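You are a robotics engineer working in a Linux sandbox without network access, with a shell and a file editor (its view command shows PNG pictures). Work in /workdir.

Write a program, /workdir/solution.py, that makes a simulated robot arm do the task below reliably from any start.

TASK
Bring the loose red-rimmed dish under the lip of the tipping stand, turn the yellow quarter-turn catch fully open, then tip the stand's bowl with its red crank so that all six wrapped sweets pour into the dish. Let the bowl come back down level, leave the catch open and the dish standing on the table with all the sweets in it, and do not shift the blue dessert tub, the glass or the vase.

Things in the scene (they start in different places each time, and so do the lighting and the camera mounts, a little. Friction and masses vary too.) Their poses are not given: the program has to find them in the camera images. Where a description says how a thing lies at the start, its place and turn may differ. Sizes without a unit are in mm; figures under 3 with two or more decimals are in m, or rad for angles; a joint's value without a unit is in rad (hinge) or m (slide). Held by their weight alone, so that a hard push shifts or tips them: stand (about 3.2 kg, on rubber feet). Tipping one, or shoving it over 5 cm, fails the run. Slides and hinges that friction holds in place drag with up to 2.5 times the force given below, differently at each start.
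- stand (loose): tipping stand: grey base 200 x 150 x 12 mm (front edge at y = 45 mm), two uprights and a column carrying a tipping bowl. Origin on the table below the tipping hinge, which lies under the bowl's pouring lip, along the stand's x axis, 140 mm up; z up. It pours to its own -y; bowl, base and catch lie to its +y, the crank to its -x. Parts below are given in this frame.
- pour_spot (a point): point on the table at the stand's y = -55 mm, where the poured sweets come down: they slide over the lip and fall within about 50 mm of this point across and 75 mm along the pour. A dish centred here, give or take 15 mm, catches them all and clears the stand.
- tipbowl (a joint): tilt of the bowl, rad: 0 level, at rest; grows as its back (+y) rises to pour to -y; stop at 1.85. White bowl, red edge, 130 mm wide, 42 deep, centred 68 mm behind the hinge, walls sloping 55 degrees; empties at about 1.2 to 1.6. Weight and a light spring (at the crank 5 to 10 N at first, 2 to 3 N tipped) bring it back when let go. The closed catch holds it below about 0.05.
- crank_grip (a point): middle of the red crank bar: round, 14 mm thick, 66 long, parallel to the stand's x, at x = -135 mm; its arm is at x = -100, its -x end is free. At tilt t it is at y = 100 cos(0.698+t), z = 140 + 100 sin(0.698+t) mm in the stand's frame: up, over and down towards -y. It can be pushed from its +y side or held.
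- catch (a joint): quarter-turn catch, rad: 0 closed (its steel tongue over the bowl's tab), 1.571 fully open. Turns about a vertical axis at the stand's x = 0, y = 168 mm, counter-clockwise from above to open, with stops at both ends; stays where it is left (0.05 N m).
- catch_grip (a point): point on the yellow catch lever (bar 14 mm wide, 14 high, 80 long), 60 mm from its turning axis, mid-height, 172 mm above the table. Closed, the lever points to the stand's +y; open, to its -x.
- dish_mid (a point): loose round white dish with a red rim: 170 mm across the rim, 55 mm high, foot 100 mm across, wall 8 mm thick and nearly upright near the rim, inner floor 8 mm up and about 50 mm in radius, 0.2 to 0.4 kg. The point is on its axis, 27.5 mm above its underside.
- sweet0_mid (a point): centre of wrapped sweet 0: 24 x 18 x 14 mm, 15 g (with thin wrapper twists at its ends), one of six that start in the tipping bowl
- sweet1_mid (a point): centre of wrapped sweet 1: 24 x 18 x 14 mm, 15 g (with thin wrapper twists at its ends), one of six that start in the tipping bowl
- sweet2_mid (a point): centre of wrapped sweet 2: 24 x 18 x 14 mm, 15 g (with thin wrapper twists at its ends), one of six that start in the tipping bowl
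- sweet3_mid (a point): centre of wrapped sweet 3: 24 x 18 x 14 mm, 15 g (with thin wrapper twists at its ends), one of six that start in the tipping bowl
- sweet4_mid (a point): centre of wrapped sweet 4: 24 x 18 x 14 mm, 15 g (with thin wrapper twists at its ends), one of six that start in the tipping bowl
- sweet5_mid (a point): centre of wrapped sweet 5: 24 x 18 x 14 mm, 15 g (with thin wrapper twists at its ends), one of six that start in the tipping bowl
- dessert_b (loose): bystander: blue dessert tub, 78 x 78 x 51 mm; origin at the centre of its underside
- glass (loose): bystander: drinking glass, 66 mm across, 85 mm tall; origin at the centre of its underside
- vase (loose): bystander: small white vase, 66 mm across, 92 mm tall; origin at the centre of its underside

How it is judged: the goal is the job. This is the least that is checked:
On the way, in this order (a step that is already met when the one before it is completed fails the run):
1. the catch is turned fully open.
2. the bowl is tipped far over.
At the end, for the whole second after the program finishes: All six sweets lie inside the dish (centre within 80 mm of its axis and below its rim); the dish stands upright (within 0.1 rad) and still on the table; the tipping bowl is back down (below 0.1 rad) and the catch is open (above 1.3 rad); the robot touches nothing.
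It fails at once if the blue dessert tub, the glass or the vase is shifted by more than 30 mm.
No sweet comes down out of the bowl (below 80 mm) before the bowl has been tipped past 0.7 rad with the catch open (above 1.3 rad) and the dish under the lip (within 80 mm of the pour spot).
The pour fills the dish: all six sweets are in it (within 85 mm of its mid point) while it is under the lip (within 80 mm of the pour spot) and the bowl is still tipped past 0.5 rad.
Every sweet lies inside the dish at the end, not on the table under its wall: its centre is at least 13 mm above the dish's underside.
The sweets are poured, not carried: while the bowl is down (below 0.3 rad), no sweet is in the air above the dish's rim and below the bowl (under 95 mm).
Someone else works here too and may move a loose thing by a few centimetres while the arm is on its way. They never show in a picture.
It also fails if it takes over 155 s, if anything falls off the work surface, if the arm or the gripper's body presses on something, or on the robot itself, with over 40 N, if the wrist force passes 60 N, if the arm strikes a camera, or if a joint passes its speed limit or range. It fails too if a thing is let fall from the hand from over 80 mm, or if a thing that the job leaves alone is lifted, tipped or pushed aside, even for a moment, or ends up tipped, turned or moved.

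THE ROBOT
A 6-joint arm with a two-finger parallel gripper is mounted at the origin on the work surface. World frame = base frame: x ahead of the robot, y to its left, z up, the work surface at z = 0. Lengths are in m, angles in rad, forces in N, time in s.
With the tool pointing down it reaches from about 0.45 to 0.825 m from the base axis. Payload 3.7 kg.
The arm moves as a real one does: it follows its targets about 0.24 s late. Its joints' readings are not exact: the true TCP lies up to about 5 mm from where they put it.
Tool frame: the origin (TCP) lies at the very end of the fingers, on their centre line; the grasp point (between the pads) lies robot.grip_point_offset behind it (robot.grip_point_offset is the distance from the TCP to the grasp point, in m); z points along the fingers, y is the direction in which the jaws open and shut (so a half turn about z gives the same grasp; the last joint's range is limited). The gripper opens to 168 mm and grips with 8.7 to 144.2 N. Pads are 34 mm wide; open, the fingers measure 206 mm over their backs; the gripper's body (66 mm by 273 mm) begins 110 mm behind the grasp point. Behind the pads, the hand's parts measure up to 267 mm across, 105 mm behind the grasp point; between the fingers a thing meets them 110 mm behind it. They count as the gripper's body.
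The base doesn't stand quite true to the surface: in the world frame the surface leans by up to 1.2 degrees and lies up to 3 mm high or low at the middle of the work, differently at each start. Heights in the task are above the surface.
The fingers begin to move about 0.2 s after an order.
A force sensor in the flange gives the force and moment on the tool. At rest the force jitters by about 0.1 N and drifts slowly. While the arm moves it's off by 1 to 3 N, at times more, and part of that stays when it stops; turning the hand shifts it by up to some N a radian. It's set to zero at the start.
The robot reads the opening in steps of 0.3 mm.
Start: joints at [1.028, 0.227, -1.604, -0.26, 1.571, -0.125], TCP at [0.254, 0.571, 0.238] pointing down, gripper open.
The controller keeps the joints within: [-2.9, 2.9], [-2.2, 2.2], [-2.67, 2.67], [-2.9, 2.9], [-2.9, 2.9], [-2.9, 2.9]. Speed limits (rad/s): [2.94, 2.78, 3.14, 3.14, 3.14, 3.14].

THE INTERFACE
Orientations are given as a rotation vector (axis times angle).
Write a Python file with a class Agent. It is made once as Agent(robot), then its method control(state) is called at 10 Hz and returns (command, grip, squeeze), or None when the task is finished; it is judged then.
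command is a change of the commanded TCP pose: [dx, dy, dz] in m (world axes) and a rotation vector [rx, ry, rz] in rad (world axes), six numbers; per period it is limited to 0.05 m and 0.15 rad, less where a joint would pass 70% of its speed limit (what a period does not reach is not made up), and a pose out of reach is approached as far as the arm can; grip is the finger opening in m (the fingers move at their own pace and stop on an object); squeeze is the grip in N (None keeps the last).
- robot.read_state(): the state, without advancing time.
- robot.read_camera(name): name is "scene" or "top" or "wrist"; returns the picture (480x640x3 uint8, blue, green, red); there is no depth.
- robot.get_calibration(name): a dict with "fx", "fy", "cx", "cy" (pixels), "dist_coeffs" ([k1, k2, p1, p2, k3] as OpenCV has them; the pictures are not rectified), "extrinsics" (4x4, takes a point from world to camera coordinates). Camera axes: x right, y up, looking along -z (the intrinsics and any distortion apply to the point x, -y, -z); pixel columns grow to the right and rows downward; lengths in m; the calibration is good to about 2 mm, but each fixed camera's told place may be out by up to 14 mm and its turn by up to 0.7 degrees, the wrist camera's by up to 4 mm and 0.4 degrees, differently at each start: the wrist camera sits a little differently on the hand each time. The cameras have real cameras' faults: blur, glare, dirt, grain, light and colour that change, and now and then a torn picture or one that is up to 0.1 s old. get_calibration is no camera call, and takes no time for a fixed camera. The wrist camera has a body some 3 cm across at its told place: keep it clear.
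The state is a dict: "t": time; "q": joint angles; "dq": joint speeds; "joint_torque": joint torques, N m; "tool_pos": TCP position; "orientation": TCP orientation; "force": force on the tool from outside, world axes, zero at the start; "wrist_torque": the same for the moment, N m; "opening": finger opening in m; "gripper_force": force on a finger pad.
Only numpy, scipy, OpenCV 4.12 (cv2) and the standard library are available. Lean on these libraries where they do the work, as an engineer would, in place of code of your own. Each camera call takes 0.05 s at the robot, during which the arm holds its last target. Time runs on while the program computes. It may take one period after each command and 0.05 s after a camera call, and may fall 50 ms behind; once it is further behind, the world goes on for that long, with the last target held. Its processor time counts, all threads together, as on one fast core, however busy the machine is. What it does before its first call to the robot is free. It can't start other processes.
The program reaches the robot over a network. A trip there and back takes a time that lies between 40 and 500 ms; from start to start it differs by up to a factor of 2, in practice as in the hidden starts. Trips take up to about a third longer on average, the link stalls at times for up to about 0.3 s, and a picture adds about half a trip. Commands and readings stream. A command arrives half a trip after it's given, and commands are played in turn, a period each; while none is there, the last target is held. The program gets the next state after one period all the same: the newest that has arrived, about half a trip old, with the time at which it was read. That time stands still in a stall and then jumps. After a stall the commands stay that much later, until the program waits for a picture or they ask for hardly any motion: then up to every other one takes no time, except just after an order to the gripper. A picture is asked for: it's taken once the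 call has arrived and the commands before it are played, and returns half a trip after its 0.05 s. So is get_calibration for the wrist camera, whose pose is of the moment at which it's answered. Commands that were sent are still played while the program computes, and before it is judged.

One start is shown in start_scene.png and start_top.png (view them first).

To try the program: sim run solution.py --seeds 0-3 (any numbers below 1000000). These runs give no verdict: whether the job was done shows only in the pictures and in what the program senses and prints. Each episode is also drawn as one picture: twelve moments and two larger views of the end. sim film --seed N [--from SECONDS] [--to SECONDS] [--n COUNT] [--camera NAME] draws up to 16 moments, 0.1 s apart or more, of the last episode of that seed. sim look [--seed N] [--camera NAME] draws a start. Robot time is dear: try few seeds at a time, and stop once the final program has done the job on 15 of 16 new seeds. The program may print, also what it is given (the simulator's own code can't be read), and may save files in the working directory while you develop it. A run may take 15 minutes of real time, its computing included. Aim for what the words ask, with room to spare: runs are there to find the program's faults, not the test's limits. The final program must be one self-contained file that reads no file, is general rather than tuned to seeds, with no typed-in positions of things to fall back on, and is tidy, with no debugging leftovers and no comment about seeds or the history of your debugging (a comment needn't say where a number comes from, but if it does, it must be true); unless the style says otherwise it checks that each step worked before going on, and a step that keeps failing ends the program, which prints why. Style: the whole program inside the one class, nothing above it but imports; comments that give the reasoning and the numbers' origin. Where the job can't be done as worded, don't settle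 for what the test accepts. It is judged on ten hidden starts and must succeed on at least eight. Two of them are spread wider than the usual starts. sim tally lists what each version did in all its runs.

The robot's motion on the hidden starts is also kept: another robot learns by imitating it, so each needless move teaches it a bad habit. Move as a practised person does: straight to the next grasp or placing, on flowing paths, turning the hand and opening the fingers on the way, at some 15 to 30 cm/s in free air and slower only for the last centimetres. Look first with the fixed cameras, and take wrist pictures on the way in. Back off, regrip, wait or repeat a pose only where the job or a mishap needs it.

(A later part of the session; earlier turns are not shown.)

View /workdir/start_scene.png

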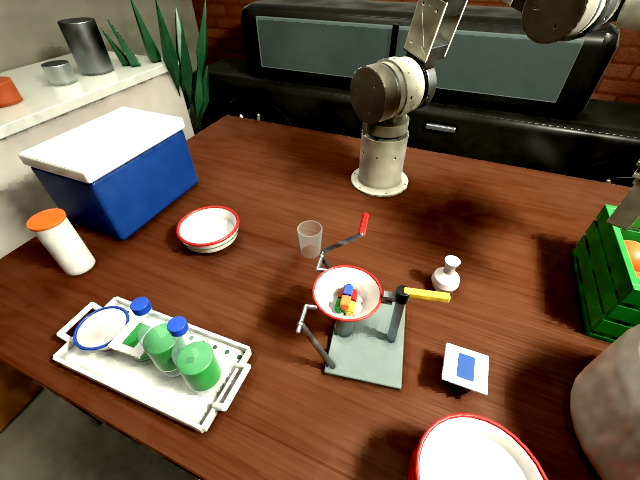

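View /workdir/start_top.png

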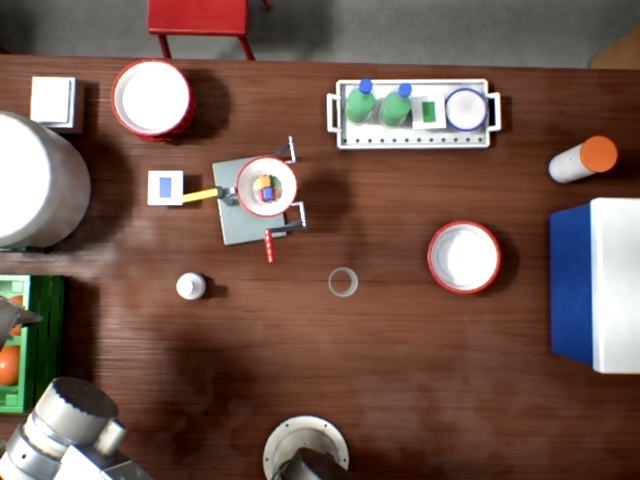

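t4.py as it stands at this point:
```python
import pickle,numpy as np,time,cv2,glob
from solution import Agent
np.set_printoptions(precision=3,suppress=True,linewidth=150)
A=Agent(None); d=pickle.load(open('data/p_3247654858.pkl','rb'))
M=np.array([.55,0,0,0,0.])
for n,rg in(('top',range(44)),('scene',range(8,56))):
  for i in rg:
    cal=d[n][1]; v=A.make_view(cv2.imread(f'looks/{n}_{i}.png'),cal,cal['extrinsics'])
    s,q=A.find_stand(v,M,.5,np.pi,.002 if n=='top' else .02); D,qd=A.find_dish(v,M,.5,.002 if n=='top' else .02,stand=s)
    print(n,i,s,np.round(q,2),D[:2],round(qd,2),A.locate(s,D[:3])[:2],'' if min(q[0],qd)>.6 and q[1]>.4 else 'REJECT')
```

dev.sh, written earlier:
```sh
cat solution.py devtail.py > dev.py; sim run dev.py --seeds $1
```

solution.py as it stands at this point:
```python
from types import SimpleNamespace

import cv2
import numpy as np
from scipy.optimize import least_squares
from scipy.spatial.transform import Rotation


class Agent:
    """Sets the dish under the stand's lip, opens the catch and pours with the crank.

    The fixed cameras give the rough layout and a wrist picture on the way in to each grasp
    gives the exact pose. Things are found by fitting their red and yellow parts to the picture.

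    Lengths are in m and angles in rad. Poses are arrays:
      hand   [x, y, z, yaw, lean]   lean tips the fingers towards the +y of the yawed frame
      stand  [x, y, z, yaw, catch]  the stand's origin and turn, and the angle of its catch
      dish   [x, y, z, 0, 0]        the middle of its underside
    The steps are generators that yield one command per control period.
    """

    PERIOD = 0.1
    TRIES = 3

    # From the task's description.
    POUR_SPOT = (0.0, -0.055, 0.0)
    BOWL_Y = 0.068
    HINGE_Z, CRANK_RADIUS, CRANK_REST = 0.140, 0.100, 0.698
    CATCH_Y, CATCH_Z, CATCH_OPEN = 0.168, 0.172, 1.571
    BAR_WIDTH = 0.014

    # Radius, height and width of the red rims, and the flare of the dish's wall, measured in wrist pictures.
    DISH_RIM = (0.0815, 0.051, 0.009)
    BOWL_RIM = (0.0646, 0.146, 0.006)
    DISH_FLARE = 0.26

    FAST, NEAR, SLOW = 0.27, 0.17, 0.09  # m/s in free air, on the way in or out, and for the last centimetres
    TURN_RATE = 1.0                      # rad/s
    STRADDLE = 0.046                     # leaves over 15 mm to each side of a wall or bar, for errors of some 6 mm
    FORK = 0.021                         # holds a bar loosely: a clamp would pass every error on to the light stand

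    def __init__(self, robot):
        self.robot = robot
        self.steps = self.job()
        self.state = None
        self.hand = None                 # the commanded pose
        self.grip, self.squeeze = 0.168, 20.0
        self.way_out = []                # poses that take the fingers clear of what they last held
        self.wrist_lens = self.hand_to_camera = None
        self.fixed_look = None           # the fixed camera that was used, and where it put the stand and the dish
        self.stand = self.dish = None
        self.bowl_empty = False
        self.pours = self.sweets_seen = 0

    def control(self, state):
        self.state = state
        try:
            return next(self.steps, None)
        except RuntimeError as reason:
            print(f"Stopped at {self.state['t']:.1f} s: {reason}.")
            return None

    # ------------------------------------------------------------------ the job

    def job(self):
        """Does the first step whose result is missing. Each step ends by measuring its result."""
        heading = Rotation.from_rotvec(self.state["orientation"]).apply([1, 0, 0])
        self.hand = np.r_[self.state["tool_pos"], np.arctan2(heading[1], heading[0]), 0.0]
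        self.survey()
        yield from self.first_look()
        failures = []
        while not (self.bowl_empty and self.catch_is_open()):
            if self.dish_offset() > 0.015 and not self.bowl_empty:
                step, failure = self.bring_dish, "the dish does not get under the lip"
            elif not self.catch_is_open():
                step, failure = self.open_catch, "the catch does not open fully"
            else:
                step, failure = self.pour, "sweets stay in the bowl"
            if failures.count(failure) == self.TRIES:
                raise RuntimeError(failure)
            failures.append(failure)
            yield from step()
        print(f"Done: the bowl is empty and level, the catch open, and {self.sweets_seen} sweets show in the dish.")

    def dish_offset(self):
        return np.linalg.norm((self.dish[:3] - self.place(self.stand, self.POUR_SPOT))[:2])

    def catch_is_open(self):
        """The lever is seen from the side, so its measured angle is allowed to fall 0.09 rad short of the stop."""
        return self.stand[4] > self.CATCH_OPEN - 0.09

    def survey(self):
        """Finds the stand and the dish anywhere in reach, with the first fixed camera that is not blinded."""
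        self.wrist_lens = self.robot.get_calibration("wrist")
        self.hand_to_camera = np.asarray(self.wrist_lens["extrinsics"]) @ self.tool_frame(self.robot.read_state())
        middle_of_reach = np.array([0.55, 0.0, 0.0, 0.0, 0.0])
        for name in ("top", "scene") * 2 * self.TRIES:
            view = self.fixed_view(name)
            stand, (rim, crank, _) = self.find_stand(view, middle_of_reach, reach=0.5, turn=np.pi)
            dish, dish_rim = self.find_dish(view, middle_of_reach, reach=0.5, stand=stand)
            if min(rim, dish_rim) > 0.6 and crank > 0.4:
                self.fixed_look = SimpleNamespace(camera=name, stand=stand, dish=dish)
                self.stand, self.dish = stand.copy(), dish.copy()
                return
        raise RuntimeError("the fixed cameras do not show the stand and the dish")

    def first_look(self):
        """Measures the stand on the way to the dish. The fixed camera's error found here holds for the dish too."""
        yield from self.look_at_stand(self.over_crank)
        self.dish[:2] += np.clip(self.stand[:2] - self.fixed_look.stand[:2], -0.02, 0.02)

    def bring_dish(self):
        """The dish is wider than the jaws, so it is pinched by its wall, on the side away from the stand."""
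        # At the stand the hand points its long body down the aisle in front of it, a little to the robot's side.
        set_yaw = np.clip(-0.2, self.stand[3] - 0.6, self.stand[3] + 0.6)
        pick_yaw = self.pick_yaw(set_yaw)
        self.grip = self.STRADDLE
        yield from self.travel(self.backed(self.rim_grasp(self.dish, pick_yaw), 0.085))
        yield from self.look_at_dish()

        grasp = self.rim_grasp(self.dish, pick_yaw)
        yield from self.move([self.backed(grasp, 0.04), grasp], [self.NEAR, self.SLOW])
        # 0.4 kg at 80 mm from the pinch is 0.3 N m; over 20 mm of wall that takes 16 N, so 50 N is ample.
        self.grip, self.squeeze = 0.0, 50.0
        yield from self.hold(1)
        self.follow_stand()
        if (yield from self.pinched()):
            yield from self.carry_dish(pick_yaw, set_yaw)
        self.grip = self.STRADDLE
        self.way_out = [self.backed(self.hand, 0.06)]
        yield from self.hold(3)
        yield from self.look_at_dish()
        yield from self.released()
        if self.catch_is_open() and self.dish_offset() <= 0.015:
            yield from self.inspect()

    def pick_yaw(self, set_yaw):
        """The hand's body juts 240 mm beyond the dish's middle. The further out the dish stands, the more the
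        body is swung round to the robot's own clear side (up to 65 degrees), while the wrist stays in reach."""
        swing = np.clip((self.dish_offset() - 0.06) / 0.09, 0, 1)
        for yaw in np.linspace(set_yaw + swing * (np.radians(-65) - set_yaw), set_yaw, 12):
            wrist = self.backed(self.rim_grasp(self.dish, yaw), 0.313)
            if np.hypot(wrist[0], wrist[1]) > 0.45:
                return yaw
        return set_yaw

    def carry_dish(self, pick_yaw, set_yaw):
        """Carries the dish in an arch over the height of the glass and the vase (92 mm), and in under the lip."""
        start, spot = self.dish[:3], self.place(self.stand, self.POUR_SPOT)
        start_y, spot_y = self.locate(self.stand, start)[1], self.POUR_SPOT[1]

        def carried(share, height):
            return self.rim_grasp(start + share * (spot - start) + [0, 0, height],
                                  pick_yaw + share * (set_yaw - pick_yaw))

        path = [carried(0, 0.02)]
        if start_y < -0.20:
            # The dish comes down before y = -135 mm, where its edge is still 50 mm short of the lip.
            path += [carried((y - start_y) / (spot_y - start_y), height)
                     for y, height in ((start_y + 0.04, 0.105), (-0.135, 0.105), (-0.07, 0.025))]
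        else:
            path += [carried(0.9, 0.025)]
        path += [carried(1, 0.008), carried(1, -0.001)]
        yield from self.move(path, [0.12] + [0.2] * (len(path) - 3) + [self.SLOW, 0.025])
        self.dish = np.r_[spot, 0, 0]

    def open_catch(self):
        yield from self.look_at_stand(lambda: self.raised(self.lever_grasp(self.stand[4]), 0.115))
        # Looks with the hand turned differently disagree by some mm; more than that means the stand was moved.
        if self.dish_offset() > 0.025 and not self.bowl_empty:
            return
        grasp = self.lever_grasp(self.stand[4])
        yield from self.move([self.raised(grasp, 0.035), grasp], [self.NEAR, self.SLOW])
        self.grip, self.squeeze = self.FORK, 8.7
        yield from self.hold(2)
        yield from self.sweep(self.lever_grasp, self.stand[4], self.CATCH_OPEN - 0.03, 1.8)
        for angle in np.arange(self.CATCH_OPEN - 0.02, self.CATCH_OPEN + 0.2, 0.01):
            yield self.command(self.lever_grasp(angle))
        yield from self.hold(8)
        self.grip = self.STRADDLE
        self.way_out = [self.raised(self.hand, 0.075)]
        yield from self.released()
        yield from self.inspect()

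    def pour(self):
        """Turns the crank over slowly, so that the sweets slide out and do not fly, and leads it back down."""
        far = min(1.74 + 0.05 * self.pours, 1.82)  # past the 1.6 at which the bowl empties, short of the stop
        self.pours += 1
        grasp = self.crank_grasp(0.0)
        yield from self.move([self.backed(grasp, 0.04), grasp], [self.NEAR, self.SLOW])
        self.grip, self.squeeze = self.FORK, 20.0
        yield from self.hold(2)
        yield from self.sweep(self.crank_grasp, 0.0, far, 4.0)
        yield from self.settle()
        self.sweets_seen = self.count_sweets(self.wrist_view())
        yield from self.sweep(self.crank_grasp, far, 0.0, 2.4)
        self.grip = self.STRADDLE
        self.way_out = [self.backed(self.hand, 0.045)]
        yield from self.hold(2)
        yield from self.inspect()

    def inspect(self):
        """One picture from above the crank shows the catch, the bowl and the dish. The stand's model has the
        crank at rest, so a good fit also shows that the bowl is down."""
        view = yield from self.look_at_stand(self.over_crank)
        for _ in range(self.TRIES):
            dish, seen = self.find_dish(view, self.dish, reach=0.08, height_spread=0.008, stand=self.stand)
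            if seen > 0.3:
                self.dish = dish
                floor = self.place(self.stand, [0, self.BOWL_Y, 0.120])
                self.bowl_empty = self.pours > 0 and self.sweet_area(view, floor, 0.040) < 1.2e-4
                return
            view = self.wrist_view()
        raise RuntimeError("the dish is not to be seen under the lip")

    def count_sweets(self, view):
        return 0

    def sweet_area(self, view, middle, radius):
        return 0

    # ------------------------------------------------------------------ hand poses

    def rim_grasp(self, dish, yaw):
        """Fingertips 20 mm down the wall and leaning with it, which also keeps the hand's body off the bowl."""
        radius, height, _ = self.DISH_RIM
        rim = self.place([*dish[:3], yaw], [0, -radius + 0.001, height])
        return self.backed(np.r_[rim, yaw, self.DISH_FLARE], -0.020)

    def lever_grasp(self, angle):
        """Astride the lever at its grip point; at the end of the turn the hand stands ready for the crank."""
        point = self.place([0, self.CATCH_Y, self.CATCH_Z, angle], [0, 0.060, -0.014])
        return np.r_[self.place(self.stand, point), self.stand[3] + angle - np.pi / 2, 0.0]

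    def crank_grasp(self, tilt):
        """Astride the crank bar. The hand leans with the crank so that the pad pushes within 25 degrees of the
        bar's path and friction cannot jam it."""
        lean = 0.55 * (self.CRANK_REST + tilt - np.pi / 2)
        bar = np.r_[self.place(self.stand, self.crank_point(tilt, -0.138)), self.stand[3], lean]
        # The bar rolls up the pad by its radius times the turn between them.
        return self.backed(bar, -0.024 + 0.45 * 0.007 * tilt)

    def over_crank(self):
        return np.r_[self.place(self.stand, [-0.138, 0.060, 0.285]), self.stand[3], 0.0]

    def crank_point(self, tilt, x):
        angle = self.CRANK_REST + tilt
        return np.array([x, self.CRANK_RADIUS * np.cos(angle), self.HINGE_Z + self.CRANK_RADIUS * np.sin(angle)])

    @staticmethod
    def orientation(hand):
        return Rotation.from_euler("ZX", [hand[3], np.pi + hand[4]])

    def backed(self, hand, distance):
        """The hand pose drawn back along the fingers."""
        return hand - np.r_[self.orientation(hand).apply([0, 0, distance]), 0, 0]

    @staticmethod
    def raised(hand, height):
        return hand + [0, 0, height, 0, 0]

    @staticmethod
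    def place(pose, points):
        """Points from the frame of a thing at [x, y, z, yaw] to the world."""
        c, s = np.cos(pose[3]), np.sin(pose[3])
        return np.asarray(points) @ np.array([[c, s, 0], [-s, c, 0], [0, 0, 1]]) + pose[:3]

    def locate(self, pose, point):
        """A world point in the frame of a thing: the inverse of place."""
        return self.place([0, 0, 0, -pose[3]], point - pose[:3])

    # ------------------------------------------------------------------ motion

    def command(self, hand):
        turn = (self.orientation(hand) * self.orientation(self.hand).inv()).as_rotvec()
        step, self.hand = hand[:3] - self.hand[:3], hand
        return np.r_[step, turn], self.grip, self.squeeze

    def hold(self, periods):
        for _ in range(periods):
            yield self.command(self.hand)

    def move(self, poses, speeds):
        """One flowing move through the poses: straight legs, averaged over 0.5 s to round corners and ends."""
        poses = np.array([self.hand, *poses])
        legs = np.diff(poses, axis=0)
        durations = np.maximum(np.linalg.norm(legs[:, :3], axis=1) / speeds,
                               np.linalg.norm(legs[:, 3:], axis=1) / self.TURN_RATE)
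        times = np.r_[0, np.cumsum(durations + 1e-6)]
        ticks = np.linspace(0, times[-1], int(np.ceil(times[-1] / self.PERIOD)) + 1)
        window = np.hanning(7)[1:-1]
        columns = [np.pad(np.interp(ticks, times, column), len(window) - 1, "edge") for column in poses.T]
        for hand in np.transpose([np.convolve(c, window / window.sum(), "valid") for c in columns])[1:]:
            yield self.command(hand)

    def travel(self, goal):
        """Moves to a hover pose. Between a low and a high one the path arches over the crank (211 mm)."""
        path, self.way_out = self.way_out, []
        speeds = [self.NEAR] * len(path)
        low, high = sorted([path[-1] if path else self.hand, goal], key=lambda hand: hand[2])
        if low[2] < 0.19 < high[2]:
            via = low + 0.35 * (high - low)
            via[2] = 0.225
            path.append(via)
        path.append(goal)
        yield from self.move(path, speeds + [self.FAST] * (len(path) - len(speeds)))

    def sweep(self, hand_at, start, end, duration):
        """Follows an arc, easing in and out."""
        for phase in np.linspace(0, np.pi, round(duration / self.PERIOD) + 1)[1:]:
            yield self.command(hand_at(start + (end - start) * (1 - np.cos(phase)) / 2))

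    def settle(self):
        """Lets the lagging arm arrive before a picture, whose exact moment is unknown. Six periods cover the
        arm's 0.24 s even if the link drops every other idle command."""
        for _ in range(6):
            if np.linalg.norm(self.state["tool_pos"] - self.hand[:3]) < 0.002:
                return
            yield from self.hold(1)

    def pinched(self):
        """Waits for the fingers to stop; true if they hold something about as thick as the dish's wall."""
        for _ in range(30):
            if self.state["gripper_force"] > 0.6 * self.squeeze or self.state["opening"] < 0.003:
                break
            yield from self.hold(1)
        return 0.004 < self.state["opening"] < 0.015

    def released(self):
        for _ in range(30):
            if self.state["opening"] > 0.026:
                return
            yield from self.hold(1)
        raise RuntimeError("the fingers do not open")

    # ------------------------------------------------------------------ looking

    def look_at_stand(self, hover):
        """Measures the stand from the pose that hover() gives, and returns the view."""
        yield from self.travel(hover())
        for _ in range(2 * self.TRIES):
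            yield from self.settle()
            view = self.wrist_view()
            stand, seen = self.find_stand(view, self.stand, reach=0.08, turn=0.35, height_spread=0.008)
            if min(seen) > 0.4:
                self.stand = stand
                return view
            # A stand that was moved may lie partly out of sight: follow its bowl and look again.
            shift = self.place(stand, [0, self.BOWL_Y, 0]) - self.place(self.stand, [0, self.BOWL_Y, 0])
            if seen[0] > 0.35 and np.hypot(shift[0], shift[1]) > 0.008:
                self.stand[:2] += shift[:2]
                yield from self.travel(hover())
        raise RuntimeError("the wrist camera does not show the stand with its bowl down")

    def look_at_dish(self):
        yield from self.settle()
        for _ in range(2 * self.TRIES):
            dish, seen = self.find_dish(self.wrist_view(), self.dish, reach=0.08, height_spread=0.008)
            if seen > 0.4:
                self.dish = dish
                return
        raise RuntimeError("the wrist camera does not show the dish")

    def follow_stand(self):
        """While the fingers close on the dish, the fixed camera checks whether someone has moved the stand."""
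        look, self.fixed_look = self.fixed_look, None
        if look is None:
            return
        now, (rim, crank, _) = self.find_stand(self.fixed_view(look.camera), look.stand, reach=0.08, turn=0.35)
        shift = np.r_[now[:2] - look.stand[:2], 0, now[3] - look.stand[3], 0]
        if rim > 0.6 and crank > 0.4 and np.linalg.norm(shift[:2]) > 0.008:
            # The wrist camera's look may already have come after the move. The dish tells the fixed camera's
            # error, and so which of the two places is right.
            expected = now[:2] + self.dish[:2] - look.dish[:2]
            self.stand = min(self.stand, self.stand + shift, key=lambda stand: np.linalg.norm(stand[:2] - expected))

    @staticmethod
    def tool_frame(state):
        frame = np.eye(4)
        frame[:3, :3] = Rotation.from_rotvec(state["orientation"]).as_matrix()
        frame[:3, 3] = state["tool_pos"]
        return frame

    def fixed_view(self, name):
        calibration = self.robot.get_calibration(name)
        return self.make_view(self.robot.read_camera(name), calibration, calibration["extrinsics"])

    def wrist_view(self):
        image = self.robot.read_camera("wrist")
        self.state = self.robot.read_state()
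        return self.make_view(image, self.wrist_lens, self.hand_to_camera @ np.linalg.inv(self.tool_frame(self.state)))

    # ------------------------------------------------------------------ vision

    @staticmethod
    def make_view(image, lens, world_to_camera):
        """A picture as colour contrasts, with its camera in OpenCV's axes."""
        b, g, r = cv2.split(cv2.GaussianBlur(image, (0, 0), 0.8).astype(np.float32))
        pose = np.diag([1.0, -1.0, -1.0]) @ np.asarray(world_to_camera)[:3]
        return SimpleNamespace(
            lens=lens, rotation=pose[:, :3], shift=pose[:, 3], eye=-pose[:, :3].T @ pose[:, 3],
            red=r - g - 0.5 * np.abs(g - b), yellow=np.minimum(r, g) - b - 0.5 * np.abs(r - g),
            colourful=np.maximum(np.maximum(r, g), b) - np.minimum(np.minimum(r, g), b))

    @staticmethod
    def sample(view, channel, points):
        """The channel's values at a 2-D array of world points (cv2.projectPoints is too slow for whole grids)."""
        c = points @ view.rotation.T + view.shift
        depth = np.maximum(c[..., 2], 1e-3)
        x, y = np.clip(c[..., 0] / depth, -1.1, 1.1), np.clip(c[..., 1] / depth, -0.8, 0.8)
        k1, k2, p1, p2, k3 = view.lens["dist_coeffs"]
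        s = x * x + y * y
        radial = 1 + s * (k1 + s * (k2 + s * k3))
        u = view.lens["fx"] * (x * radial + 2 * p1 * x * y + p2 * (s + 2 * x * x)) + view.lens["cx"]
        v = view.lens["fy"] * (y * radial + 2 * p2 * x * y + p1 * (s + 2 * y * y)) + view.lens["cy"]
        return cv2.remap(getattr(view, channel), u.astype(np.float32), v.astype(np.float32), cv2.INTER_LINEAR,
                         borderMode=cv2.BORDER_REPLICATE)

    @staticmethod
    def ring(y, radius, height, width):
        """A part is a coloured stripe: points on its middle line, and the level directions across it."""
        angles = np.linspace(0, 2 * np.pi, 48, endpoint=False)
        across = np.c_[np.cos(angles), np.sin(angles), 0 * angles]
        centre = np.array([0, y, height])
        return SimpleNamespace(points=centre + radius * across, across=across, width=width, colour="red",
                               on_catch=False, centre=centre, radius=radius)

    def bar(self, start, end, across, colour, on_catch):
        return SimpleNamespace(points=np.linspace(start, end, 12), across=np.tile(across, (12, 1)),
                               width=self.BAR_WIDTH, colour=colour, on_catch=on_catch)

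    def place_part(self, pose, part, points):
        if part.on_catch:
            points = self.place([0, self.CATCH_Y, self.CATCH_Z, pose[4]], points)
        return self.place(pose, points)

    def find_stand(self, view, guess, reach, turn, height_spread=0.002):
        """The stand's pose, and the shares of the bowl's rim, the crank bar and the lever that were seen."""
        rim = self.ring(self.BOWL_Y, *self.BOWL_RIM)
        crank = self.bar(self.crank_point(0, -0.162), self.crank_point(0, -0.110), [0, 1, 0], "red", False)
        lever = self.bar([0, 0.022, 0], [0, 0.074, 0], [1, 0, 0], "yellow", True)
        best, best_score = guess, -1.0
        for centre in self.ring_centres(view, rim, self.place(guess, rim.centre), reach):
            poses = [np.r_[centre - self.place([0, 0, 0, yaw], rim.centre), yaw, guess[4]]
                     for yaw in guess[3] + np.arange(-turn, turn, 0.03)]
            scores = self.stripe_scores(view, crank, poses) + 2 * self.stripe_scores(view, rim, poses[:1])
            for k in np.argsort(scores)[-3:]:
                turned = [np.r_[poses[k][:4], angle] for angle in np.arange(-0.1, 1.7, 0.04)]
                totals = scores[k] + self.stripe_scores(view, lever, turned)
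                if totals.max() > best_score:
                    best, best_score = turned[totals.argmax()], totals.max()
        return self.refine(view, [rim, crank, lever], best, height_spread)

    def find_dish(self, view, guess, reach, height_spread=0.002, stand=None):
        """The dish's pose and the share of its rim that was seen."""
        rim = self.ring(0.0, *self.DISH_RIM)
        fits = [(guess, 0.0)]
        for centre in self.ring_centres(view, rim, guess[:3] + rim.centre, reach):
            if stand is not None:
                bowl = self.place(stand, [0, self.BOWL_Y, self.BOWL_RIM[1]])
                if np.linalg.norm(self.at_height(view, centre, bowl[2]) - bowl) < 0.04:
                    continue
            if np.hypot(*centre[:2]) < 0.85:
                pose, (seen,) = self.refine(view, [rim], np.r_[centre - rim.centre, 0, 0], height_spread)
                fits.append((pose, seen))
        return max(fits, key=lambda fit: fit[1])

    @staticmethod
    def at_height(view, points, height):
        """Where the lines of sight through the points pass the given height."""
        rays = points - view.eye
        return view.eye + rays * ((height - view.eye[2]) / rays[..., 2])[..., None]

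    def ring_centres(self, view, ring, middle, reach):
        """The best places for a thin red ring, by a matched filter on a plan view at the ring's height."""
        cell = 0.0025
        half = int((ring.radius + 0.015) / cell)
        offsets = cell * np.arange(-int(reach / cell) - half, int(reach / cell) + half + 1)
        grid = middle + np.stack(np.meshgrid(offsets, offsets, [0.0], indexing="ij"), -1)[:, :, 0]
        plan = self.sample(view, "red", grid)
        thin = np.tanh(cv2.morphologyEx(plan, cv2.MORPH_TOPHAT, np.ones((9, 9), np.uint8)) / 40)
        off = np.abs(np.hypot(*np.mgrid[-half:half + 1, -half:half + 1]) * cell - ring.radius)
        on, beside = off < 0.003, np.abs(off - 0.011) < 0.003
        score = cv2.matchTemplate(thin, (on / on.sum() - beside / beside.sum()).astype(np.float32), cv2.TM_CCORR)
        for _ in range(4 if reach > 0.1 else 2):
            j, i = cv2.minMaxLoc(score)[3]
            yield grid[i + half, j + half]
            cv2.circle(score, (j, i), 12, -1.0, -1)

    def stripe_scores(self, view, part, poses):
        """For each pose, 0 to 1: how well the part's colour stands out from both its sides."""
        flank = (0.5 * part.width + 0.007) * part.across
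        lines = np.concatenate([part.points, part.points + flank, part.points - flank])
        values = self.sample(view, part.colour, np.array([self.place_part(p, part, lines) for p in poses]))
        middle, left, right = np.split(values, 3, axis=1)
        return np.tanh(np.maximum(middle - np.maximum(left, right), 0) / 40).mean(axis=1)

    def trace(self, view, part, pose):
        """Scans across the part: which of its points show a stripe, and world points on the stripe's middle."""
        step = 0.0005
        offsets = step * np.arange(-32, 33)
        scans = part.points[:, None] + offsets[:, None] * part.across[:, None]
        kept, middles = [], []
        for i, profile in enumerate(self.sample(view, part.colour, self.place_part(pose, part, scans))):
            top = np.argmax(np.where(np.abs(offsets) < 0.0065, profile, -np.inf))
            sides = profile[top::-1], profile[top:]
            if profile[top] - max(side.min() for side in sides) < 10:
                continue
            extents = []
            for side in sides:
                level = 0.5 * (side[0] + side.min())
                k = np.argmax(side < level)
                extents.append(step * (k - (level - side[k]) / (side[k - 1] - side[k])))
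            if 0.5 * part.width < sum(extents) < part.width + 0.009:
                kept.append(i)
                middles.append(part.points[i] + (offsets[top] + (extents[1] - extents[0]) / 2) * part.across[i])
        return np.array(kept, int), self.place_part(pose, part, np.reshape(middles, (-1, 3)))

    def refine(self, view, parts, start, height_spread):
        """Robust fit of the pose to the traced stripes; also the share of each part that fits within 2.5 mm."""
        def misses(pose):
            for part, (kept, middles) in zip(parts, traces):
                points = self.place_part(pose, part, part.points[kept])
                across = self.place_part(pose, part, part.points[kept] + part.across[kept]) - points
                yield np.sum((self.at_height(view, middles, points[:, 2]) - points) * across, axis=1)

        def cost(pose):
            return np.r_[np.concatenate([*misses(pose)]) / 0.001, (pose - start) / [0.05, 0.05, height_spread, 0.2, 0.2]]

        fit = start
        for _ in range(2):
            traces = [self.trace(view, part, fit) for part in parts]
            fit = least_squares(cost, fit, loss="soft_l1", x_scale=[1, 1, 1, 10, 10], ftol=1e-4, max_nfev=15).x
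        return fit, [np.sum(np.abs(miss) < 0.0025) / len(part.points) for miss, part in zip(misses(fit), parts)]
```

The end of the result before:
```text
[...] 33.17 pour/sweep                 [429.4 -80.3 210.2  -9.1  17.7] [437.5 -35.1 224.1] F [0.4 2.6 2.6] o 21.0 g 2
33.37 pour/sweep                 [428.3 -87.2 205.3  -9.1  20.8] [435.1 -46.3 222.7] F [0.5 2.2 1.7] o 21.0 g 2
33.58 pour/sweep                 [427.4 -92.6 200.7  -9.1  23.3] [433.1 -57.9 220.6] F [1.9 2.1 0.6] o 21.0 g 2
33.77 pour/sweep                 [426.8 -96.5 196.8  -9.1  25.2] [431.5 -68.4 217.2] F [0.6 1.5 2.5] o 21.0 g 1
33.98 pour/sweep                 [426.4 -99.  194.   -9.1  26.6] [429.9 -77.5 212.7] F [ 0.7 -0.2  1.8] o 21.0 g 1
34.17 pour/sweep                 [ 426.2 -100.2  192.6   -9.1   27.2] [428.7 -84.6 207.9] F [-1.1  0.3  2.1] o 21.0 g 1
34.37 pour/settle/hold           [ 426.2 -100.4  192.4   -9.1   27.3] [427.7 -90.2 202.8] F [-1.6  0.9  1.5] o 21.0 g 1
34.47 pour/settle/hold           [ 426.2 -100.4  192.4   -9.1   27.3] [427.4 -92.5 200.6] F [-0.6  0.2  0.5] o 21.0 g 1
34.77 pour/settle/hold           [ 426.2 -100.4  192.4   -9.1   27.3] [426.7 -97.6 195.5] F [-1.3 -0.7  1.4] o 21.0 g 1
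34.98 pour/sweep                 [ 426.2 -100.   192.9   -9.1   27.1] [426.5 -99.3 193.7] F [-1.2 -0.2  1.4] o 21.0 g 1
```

```bash
cd /workdir; cat > ed.py <<'E'
s=open('solution.py').read()
def rep(a,b):
    global s
    assert s.count(a)==1,a
    s=s.replace(a,b)
rep('''        yield from self.look_at_stand(lambda: self.raised(self.lever_grasp(self.stand[4]), 0.115))
        # Looks with the hand turned differently disagree by some mm; more than that means the stand was moved.
        if self.dish_offset() > 0.025 and not self.bowl_empty:
            return
''','''        """Turns the lever in a loose fork until the pad feels the stop."""
        before = self.stand
        yield from self.look_at_stand(lambda: self.raised(self.lever_grasp(self.stand[4]), 0.115))
        # The camera's mounting error turns with the hand, so the two looks differ by some mm and their mean
        # is better than either. A larger difference means that the stand was moved.
        if np.linalg.norm(self.stand[:2] - before[:2]) < 0.011:
            self.stand[:3] = (self.stand[:3] + before[:3]) / 2
        elif self.dish_offset() > 0.020 and not self.bowl_empty:
            return
''')
a=s.index("        self.grip, self.squeeze = self.FORK, 8.7"); b=s.index("        self.grip = self.STRADDLE\n        self.way_out = [self.raised(self.hand, 0.075)]")
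s=s[:a]+'''        self.grip, self.squeeze = self.FORK, 8.7  # the weakest grip, so that the fingers yield at the stop
        yield from self.hold(1)
        yield from self.sweep(self.lever_grasp, self.stand[4], self.CATCH_OPEN, 1.8)
        # The rest goes at 6 mm/s, because the feeling comes up to 0.8 s late. The catch's drag reads about 1 N.
        for angle in self.CATCH_OPEN + 0.01 * np.arange(1, 23):
            if self.state["gripper_force"] > 2.5 and np.linalg.norm(self.state["tool_pos"] - self.hand[:3]) < 0.012:
                break
            yield self.command(self.lever_grasp(angle))
'''+s[b:]
rep('''self.raised(self.hand, 0.075)]
        yield from self.released()
''','''self.raised(self.hand, 0.075)]
        yield from self.hold(2)
''')
rep('''self.FORK, 20.0
        yield from self.hold(2)''','''self.FORK, 20.0
        yield from self.hold(1)''')
rep('''            if min(rim, dish_rim) > 0.6 and crank > 0.4:''','''            if min(rim, crank, dish_rim) > 0.55:''')
rep('''                self.stand, self.dish = stand.copy(), dish.copy()
''','''                self.stand, self.dish = stand.copy(), dish.copy()
                self.stand[2] = self.dish[2] = 0.0  # the table's height is known better than these cameras tell it
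''')
a=s.index("        best, best_score = guess, -1.0"); b=s.index("    def find_dish")
s=s[:a]+'''        fits = []
        for centre in self.ring_centres(view, rim, self.place(guess, rim.centre), reach):
            # Round each likely bowl, try the turns: first for the crank, then the best few of them for the lever.
            poses = [np.r_[centre - self.place([0, 0, 0, yaw], rim.centre), yaw, 0.0]
                     for yaw in guess[3] + np.arange(-turn, turn, 0.03)]
            scores = self.stripe_scores(view, crank, poses)
            trials = [(k, np.r_[poses[k][:4], angle])
                      for k in np.argsort(scores)[-4:] for angle in np.arange(-0.1, 1.7, 0.05)]
            picks, poses = zip(*trials)
            best = np.argmax(scores[list(picks)] + self.stripe_scores(view, lever, poses))
            fits.append(self.refine(view, [rim, crank, lever], poses[best], height_spread))
        return max(fits, key=lambda fit: np.dot(fit[1], [2, 1, 1]))

'''+s[b:]
open('solution.py','w').write(s)
E
python3 ed.py; python3 t4.py | grep -E "REJ|scene (25|39)"; sh dev.sh 11,28,24,37 2>&1 | tee o.txt
```

```text
top 11 [ 0.601 -0.085  0.001 -0.241  0.42 ] [0.33 0.92 0.33] [ 0.44  -0.357] 0.79 [-0.092 -0.302] REJECT
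scene 25 [ 0.567 -0.12  -0.045 -0.148  0.087] [0.98 1.   1.  ] [ 0.505 -0.271] 1.0 [-0.039 -0.159] 
scene 39 [ 0.594 -0.052 -0.038 -0.251  0.219] [0.96 1.   1.  ] [ 0.581 -0.255] 0.98 [ 0.038 -0.2  ] 
seed 11: ran (42.11 s, 0.23 s of it while the program computed)
  peaks (forces smoothed over 0.04 s; joint_speed as a share of its limit): {'wrist_N': 20.28, 'joint_speed': 0.47}
  printed:
    0.0 pic0 stand [ 0.8422  0.131   0.0003 -0.3435  0.1433] [0.19 0.83 0.08] dq 0.000 cpu 0.16
    0.0 pic0 dish [ 0.4407 -0.3588 -0.0004] 0.79 
    0.0 pic1 stand [ 0.6075 -0.0887 -0.0027 -0.2412  0.2201] [0.98 1.   1.  ] dq 0.000 cpu 0.13
    0.0 pic1 dish [ 0.4502 -0.3678  0.0001] 1.0 
    6.2 pic2 stand [ 0.6111 -0.0827  0.0002 -0.2574  0.2218] [0.81 1.   1.  ] dq 0.002 cpu 0.04
    9.8 pic3 dish [ 0.4578 -0.3557  0.0016] 0.88 [-0.0788 -0.303   0.0014]
    11.1 pic4 stand [ 0.6064 -0.0894 -0.0045 -0.2405  0.2308] [0.98 1.   1.  ] dq 0.360 cpu 0.06
    16.7 pic5 dish [ 0.5931 -0.1353  0.0005] 0.69 [-0.0041 -0.0554  0.0003]
    20.5 pic6 stand [ 0.6113 -0.0757 -0.0009 -0.2512  0.2145] [0.75 1.   1.  ] dq 0.001 cpu 0.05
    28.3 pic7 stand [ 0.6109 -0.0825  0.0012 -0.2555  1.5733] [0.85 1.   1.  ] dq 0.002 cpu 0.04
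    28.3 pic7 dish [ 0.5912 -0.1391  0.0038] 0.75 [-0.0047 -0.0598  0.0026]
    40.5 pic9 stand [ 0.6111 -0.0825  0.0002 -0.2546  1.5659] [0.85 1.   1.  ] dq 0.002 cpu 0.05
    40.5 pic9 dish [ 0.5914 -0.1392  0.0036] 0.77 [-0.0048 -0.0599  0.0033]
    Done: the bowl is empty and level, the catch open, and 0 sweets show in the dish.
    saved 2583051834
seed 28: ran (38.38 s, 0.11 s of it while the program computed)
  peaks (forces smoothed over 0.04 s; joint_speed as a share of its limit): {'wrist_N': 28.08, 'joint_speed': 0.46}
  printed:
    0.0 pic0 stand [ 0.5654 -0.0021 -0.0024 -0.1868  0.2182] [1. 1. 1.] dq 0.001 cpu 0.14
    0.0 pic0 dish [ 0.5669 -0.2181  0.    ] 1.0 
    4.6 pic1 stand [ 0.5749 -0.0156  0.0056 -0.2104  0.2256] [0.75 1.   1.  ] dq 0.002 cpu 0.05
    7.9 pic2 dish [ 0.5759 -0.233   0.0075] 0.81 [ 0.0464 -0.2124  0.0019]
    9.1 pic3 stand [ 0.5654 -0.0019 -0.0037 -0.19    0.2276] [1. 1. 1.] dq 0.346 cpu 0.05
    14.0 pic4 dish [ 0.5669 -0.0675  0.0069] 0.65 [ 0.003  -0.0524  0.0013]
    17.7 pic5 stand [ 0.5708 -0.0177  0.0041 -0.2102  0.2398] [0.69 1.   1.  ] dq 0.002 cpu 0.05
    25.1 pic6 stand [ 0.5751 -0.0151  0.0064 -0.2102  1.5474] [0.81 1.   1.  ] dq 0.002 cpu 0.04
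    25.1 pic6 dish [ 0.5667 -0.0688  0.0098] 0.58 [ 0.003  -0.0543  0.0034]
    36.8 pic8 stand [ 0.5752 -0.0153  0.0061 -0.2109  1.5468] [0.85 1.   1.  ] dq 0.002 cpu 0.05
    36.8 pic8 dish [ 0.5668 -0.0697  0.0085] 0.6 [ 0.0031 -0.0549  0.0024]
    Done: the bowl is empty and level, the catch open, and 0 sweets show in the dish.
    saved 3007575530
seed 24: ran (24.81 s, 0.15 s of it while the program computed)
  peaks (forces smoothed over 0.04 s; joint_speed as a share of its limit): {'wrist_N': 9.69, 'joint_speed': 0.45}; upsets: ['dish was moved 35 mm at 6.8 s']
  printed:
    0.0 pic0 stand [ 0.6126 -0.0068 -0.0008 -0.0147  0.1019] [1. 1. 1.] dq 0.001 cpu 0.15
    0.0 pic0 dish [ 0.4916 -0.2264 -0.0064] 1.0 
    5.1 pic1 stand [ 0.6297 -0.0197  0.0094 -0.0124  0.0547] [0.71 0.75 0.75] dq 0.002 cpu 0.05
    8.4 pic2 dish [ 0.4784 -0.2624  0.0045] 0.88 [-0.1483 -0.2445 -0.0049]
    9.8 pic3 stand [ 0.6134 -0.0063 -0.0035 -0.0115  0.0945] [1. 1. 1.] dq 0.389 cpu 0.04
    15.2 pic4 dish [ 0.6324 -0.072   0.0095] 0.62 [ 0.0033 -0.0523  0.0001]
    19.0 pic5 stand [ 0.6299 -0.0251  0.0093 -0.003   0.05  ] [0.67 0.   0.  ] dq 0.001 cpu 0.03
    19.9 pic6 stand [ 0.6311 -0.0258  0.0101  0.0124 -0.163 ] [0.67 0.17 0.17] dq 0.000 cpu 0.05
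    20.7 pic7 stand [ 0.6345 -0.0256  0.0093  0.0641 -0.2705] [0.67 0.   0.42] dq 0.001 cpu 0.05
    21.6 pic8 stand [ 0.6292 -0.0259  0.0102 -0.0159  0.0009] [0.69 0.08 0.25] dq 0.001 cpu 0.05
    22.4 pic9 stand [ 0.6325 -0.0257  0.0102  0.0331 -0.1141] [0.67 0.   0.25] dq 0.001 cpu 0.04
    23.2 pic10 stand [ 0.6302 -0.0257  0.0096 -0.0006  0.05  ] [0.67 0.   0.  ] dq 0.001 cpu 0.05
    Stopped at 23.2 s: the wrist camera does not show the stand with its bowl down.
    saved 1319909486
seed 37: ran (39.43 s, 0.13 s of it while the program computed)
  peaks (forces smoothed over 0.04 s; joint_speed as a share of its limit): {'wrist_N': 21.82, 'joint_speed': 0.43}
  printed:
    0.0 pic0 stand [0.6214 0.0459 0.0166 0.1661 0.2205] [1. 1. 1.] dq 0.001 cpu 0.15
    0.0 pic0 dish [ 0.4768 -0.3695 -0.    ] 1.0 
    4.6 pic1 stand [ 0.6201  0.0471 -0.0012  0.172   0.1491] [0.85 1.   1.  ] dq 0.002 cpu 0.05
    8.2 pic2 dish [ 0.4715 -0.3701  0.0083] 0.81 [-0.2178 -0.3856  0.0095]
    9.4 pic3 stand [0.6238 0.0449 0.0164 0.1862 0.3156] [0.94 0.92 0.5 ] dq 0.326 cpu 0.07
    15.3 pic4 dish [ 0.6342 -0.0059  0.    ] 0.69 [ 0.0048 -0.0547  0.0012]
    19.0 pic5 stand [ 0.6185  0.0488 -0.0016  0.1737  0.0711] [0.71 0.75 0.58] dq 0.003 cpu 0.05
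    26.2 pic6 stand [ 0.6206  0.0467 -0.0008  0.1768  1.5373] [0.85 0.75 0.92] dq 0.002 cpu 0.04
    26.2 pic6 dish [ 0.6323 -0.0091  0.0045] 0.65 [ 0.0017 -0.057   0.0054]
    37.9 pic8 stand [ 0.6207  0.0467 -0.0008  0.1784  1.5404] [0.85 0.75 0.83] dq 0.003 cpu 0.05
    37.9 pic8 dish [ 0.6324 -0.0087  0.0049] 0.67 [ 0.0017 -0.0565  0.0057]
    Done: the bowl is empty and level, the catch open, and 0 sweets show in the dish.
    saved 1886368169
seed 11 drawn, picture: /workdir/pics/film_11_11.png
seed 24 drawn, picture: /workdir/pics/film_11_24.png
seed 28 drawn, picture: /workdir/pics/film_11_28.png
seed 37 drawn, picture: /workdir/pics/film_11_37.png
4 run
```

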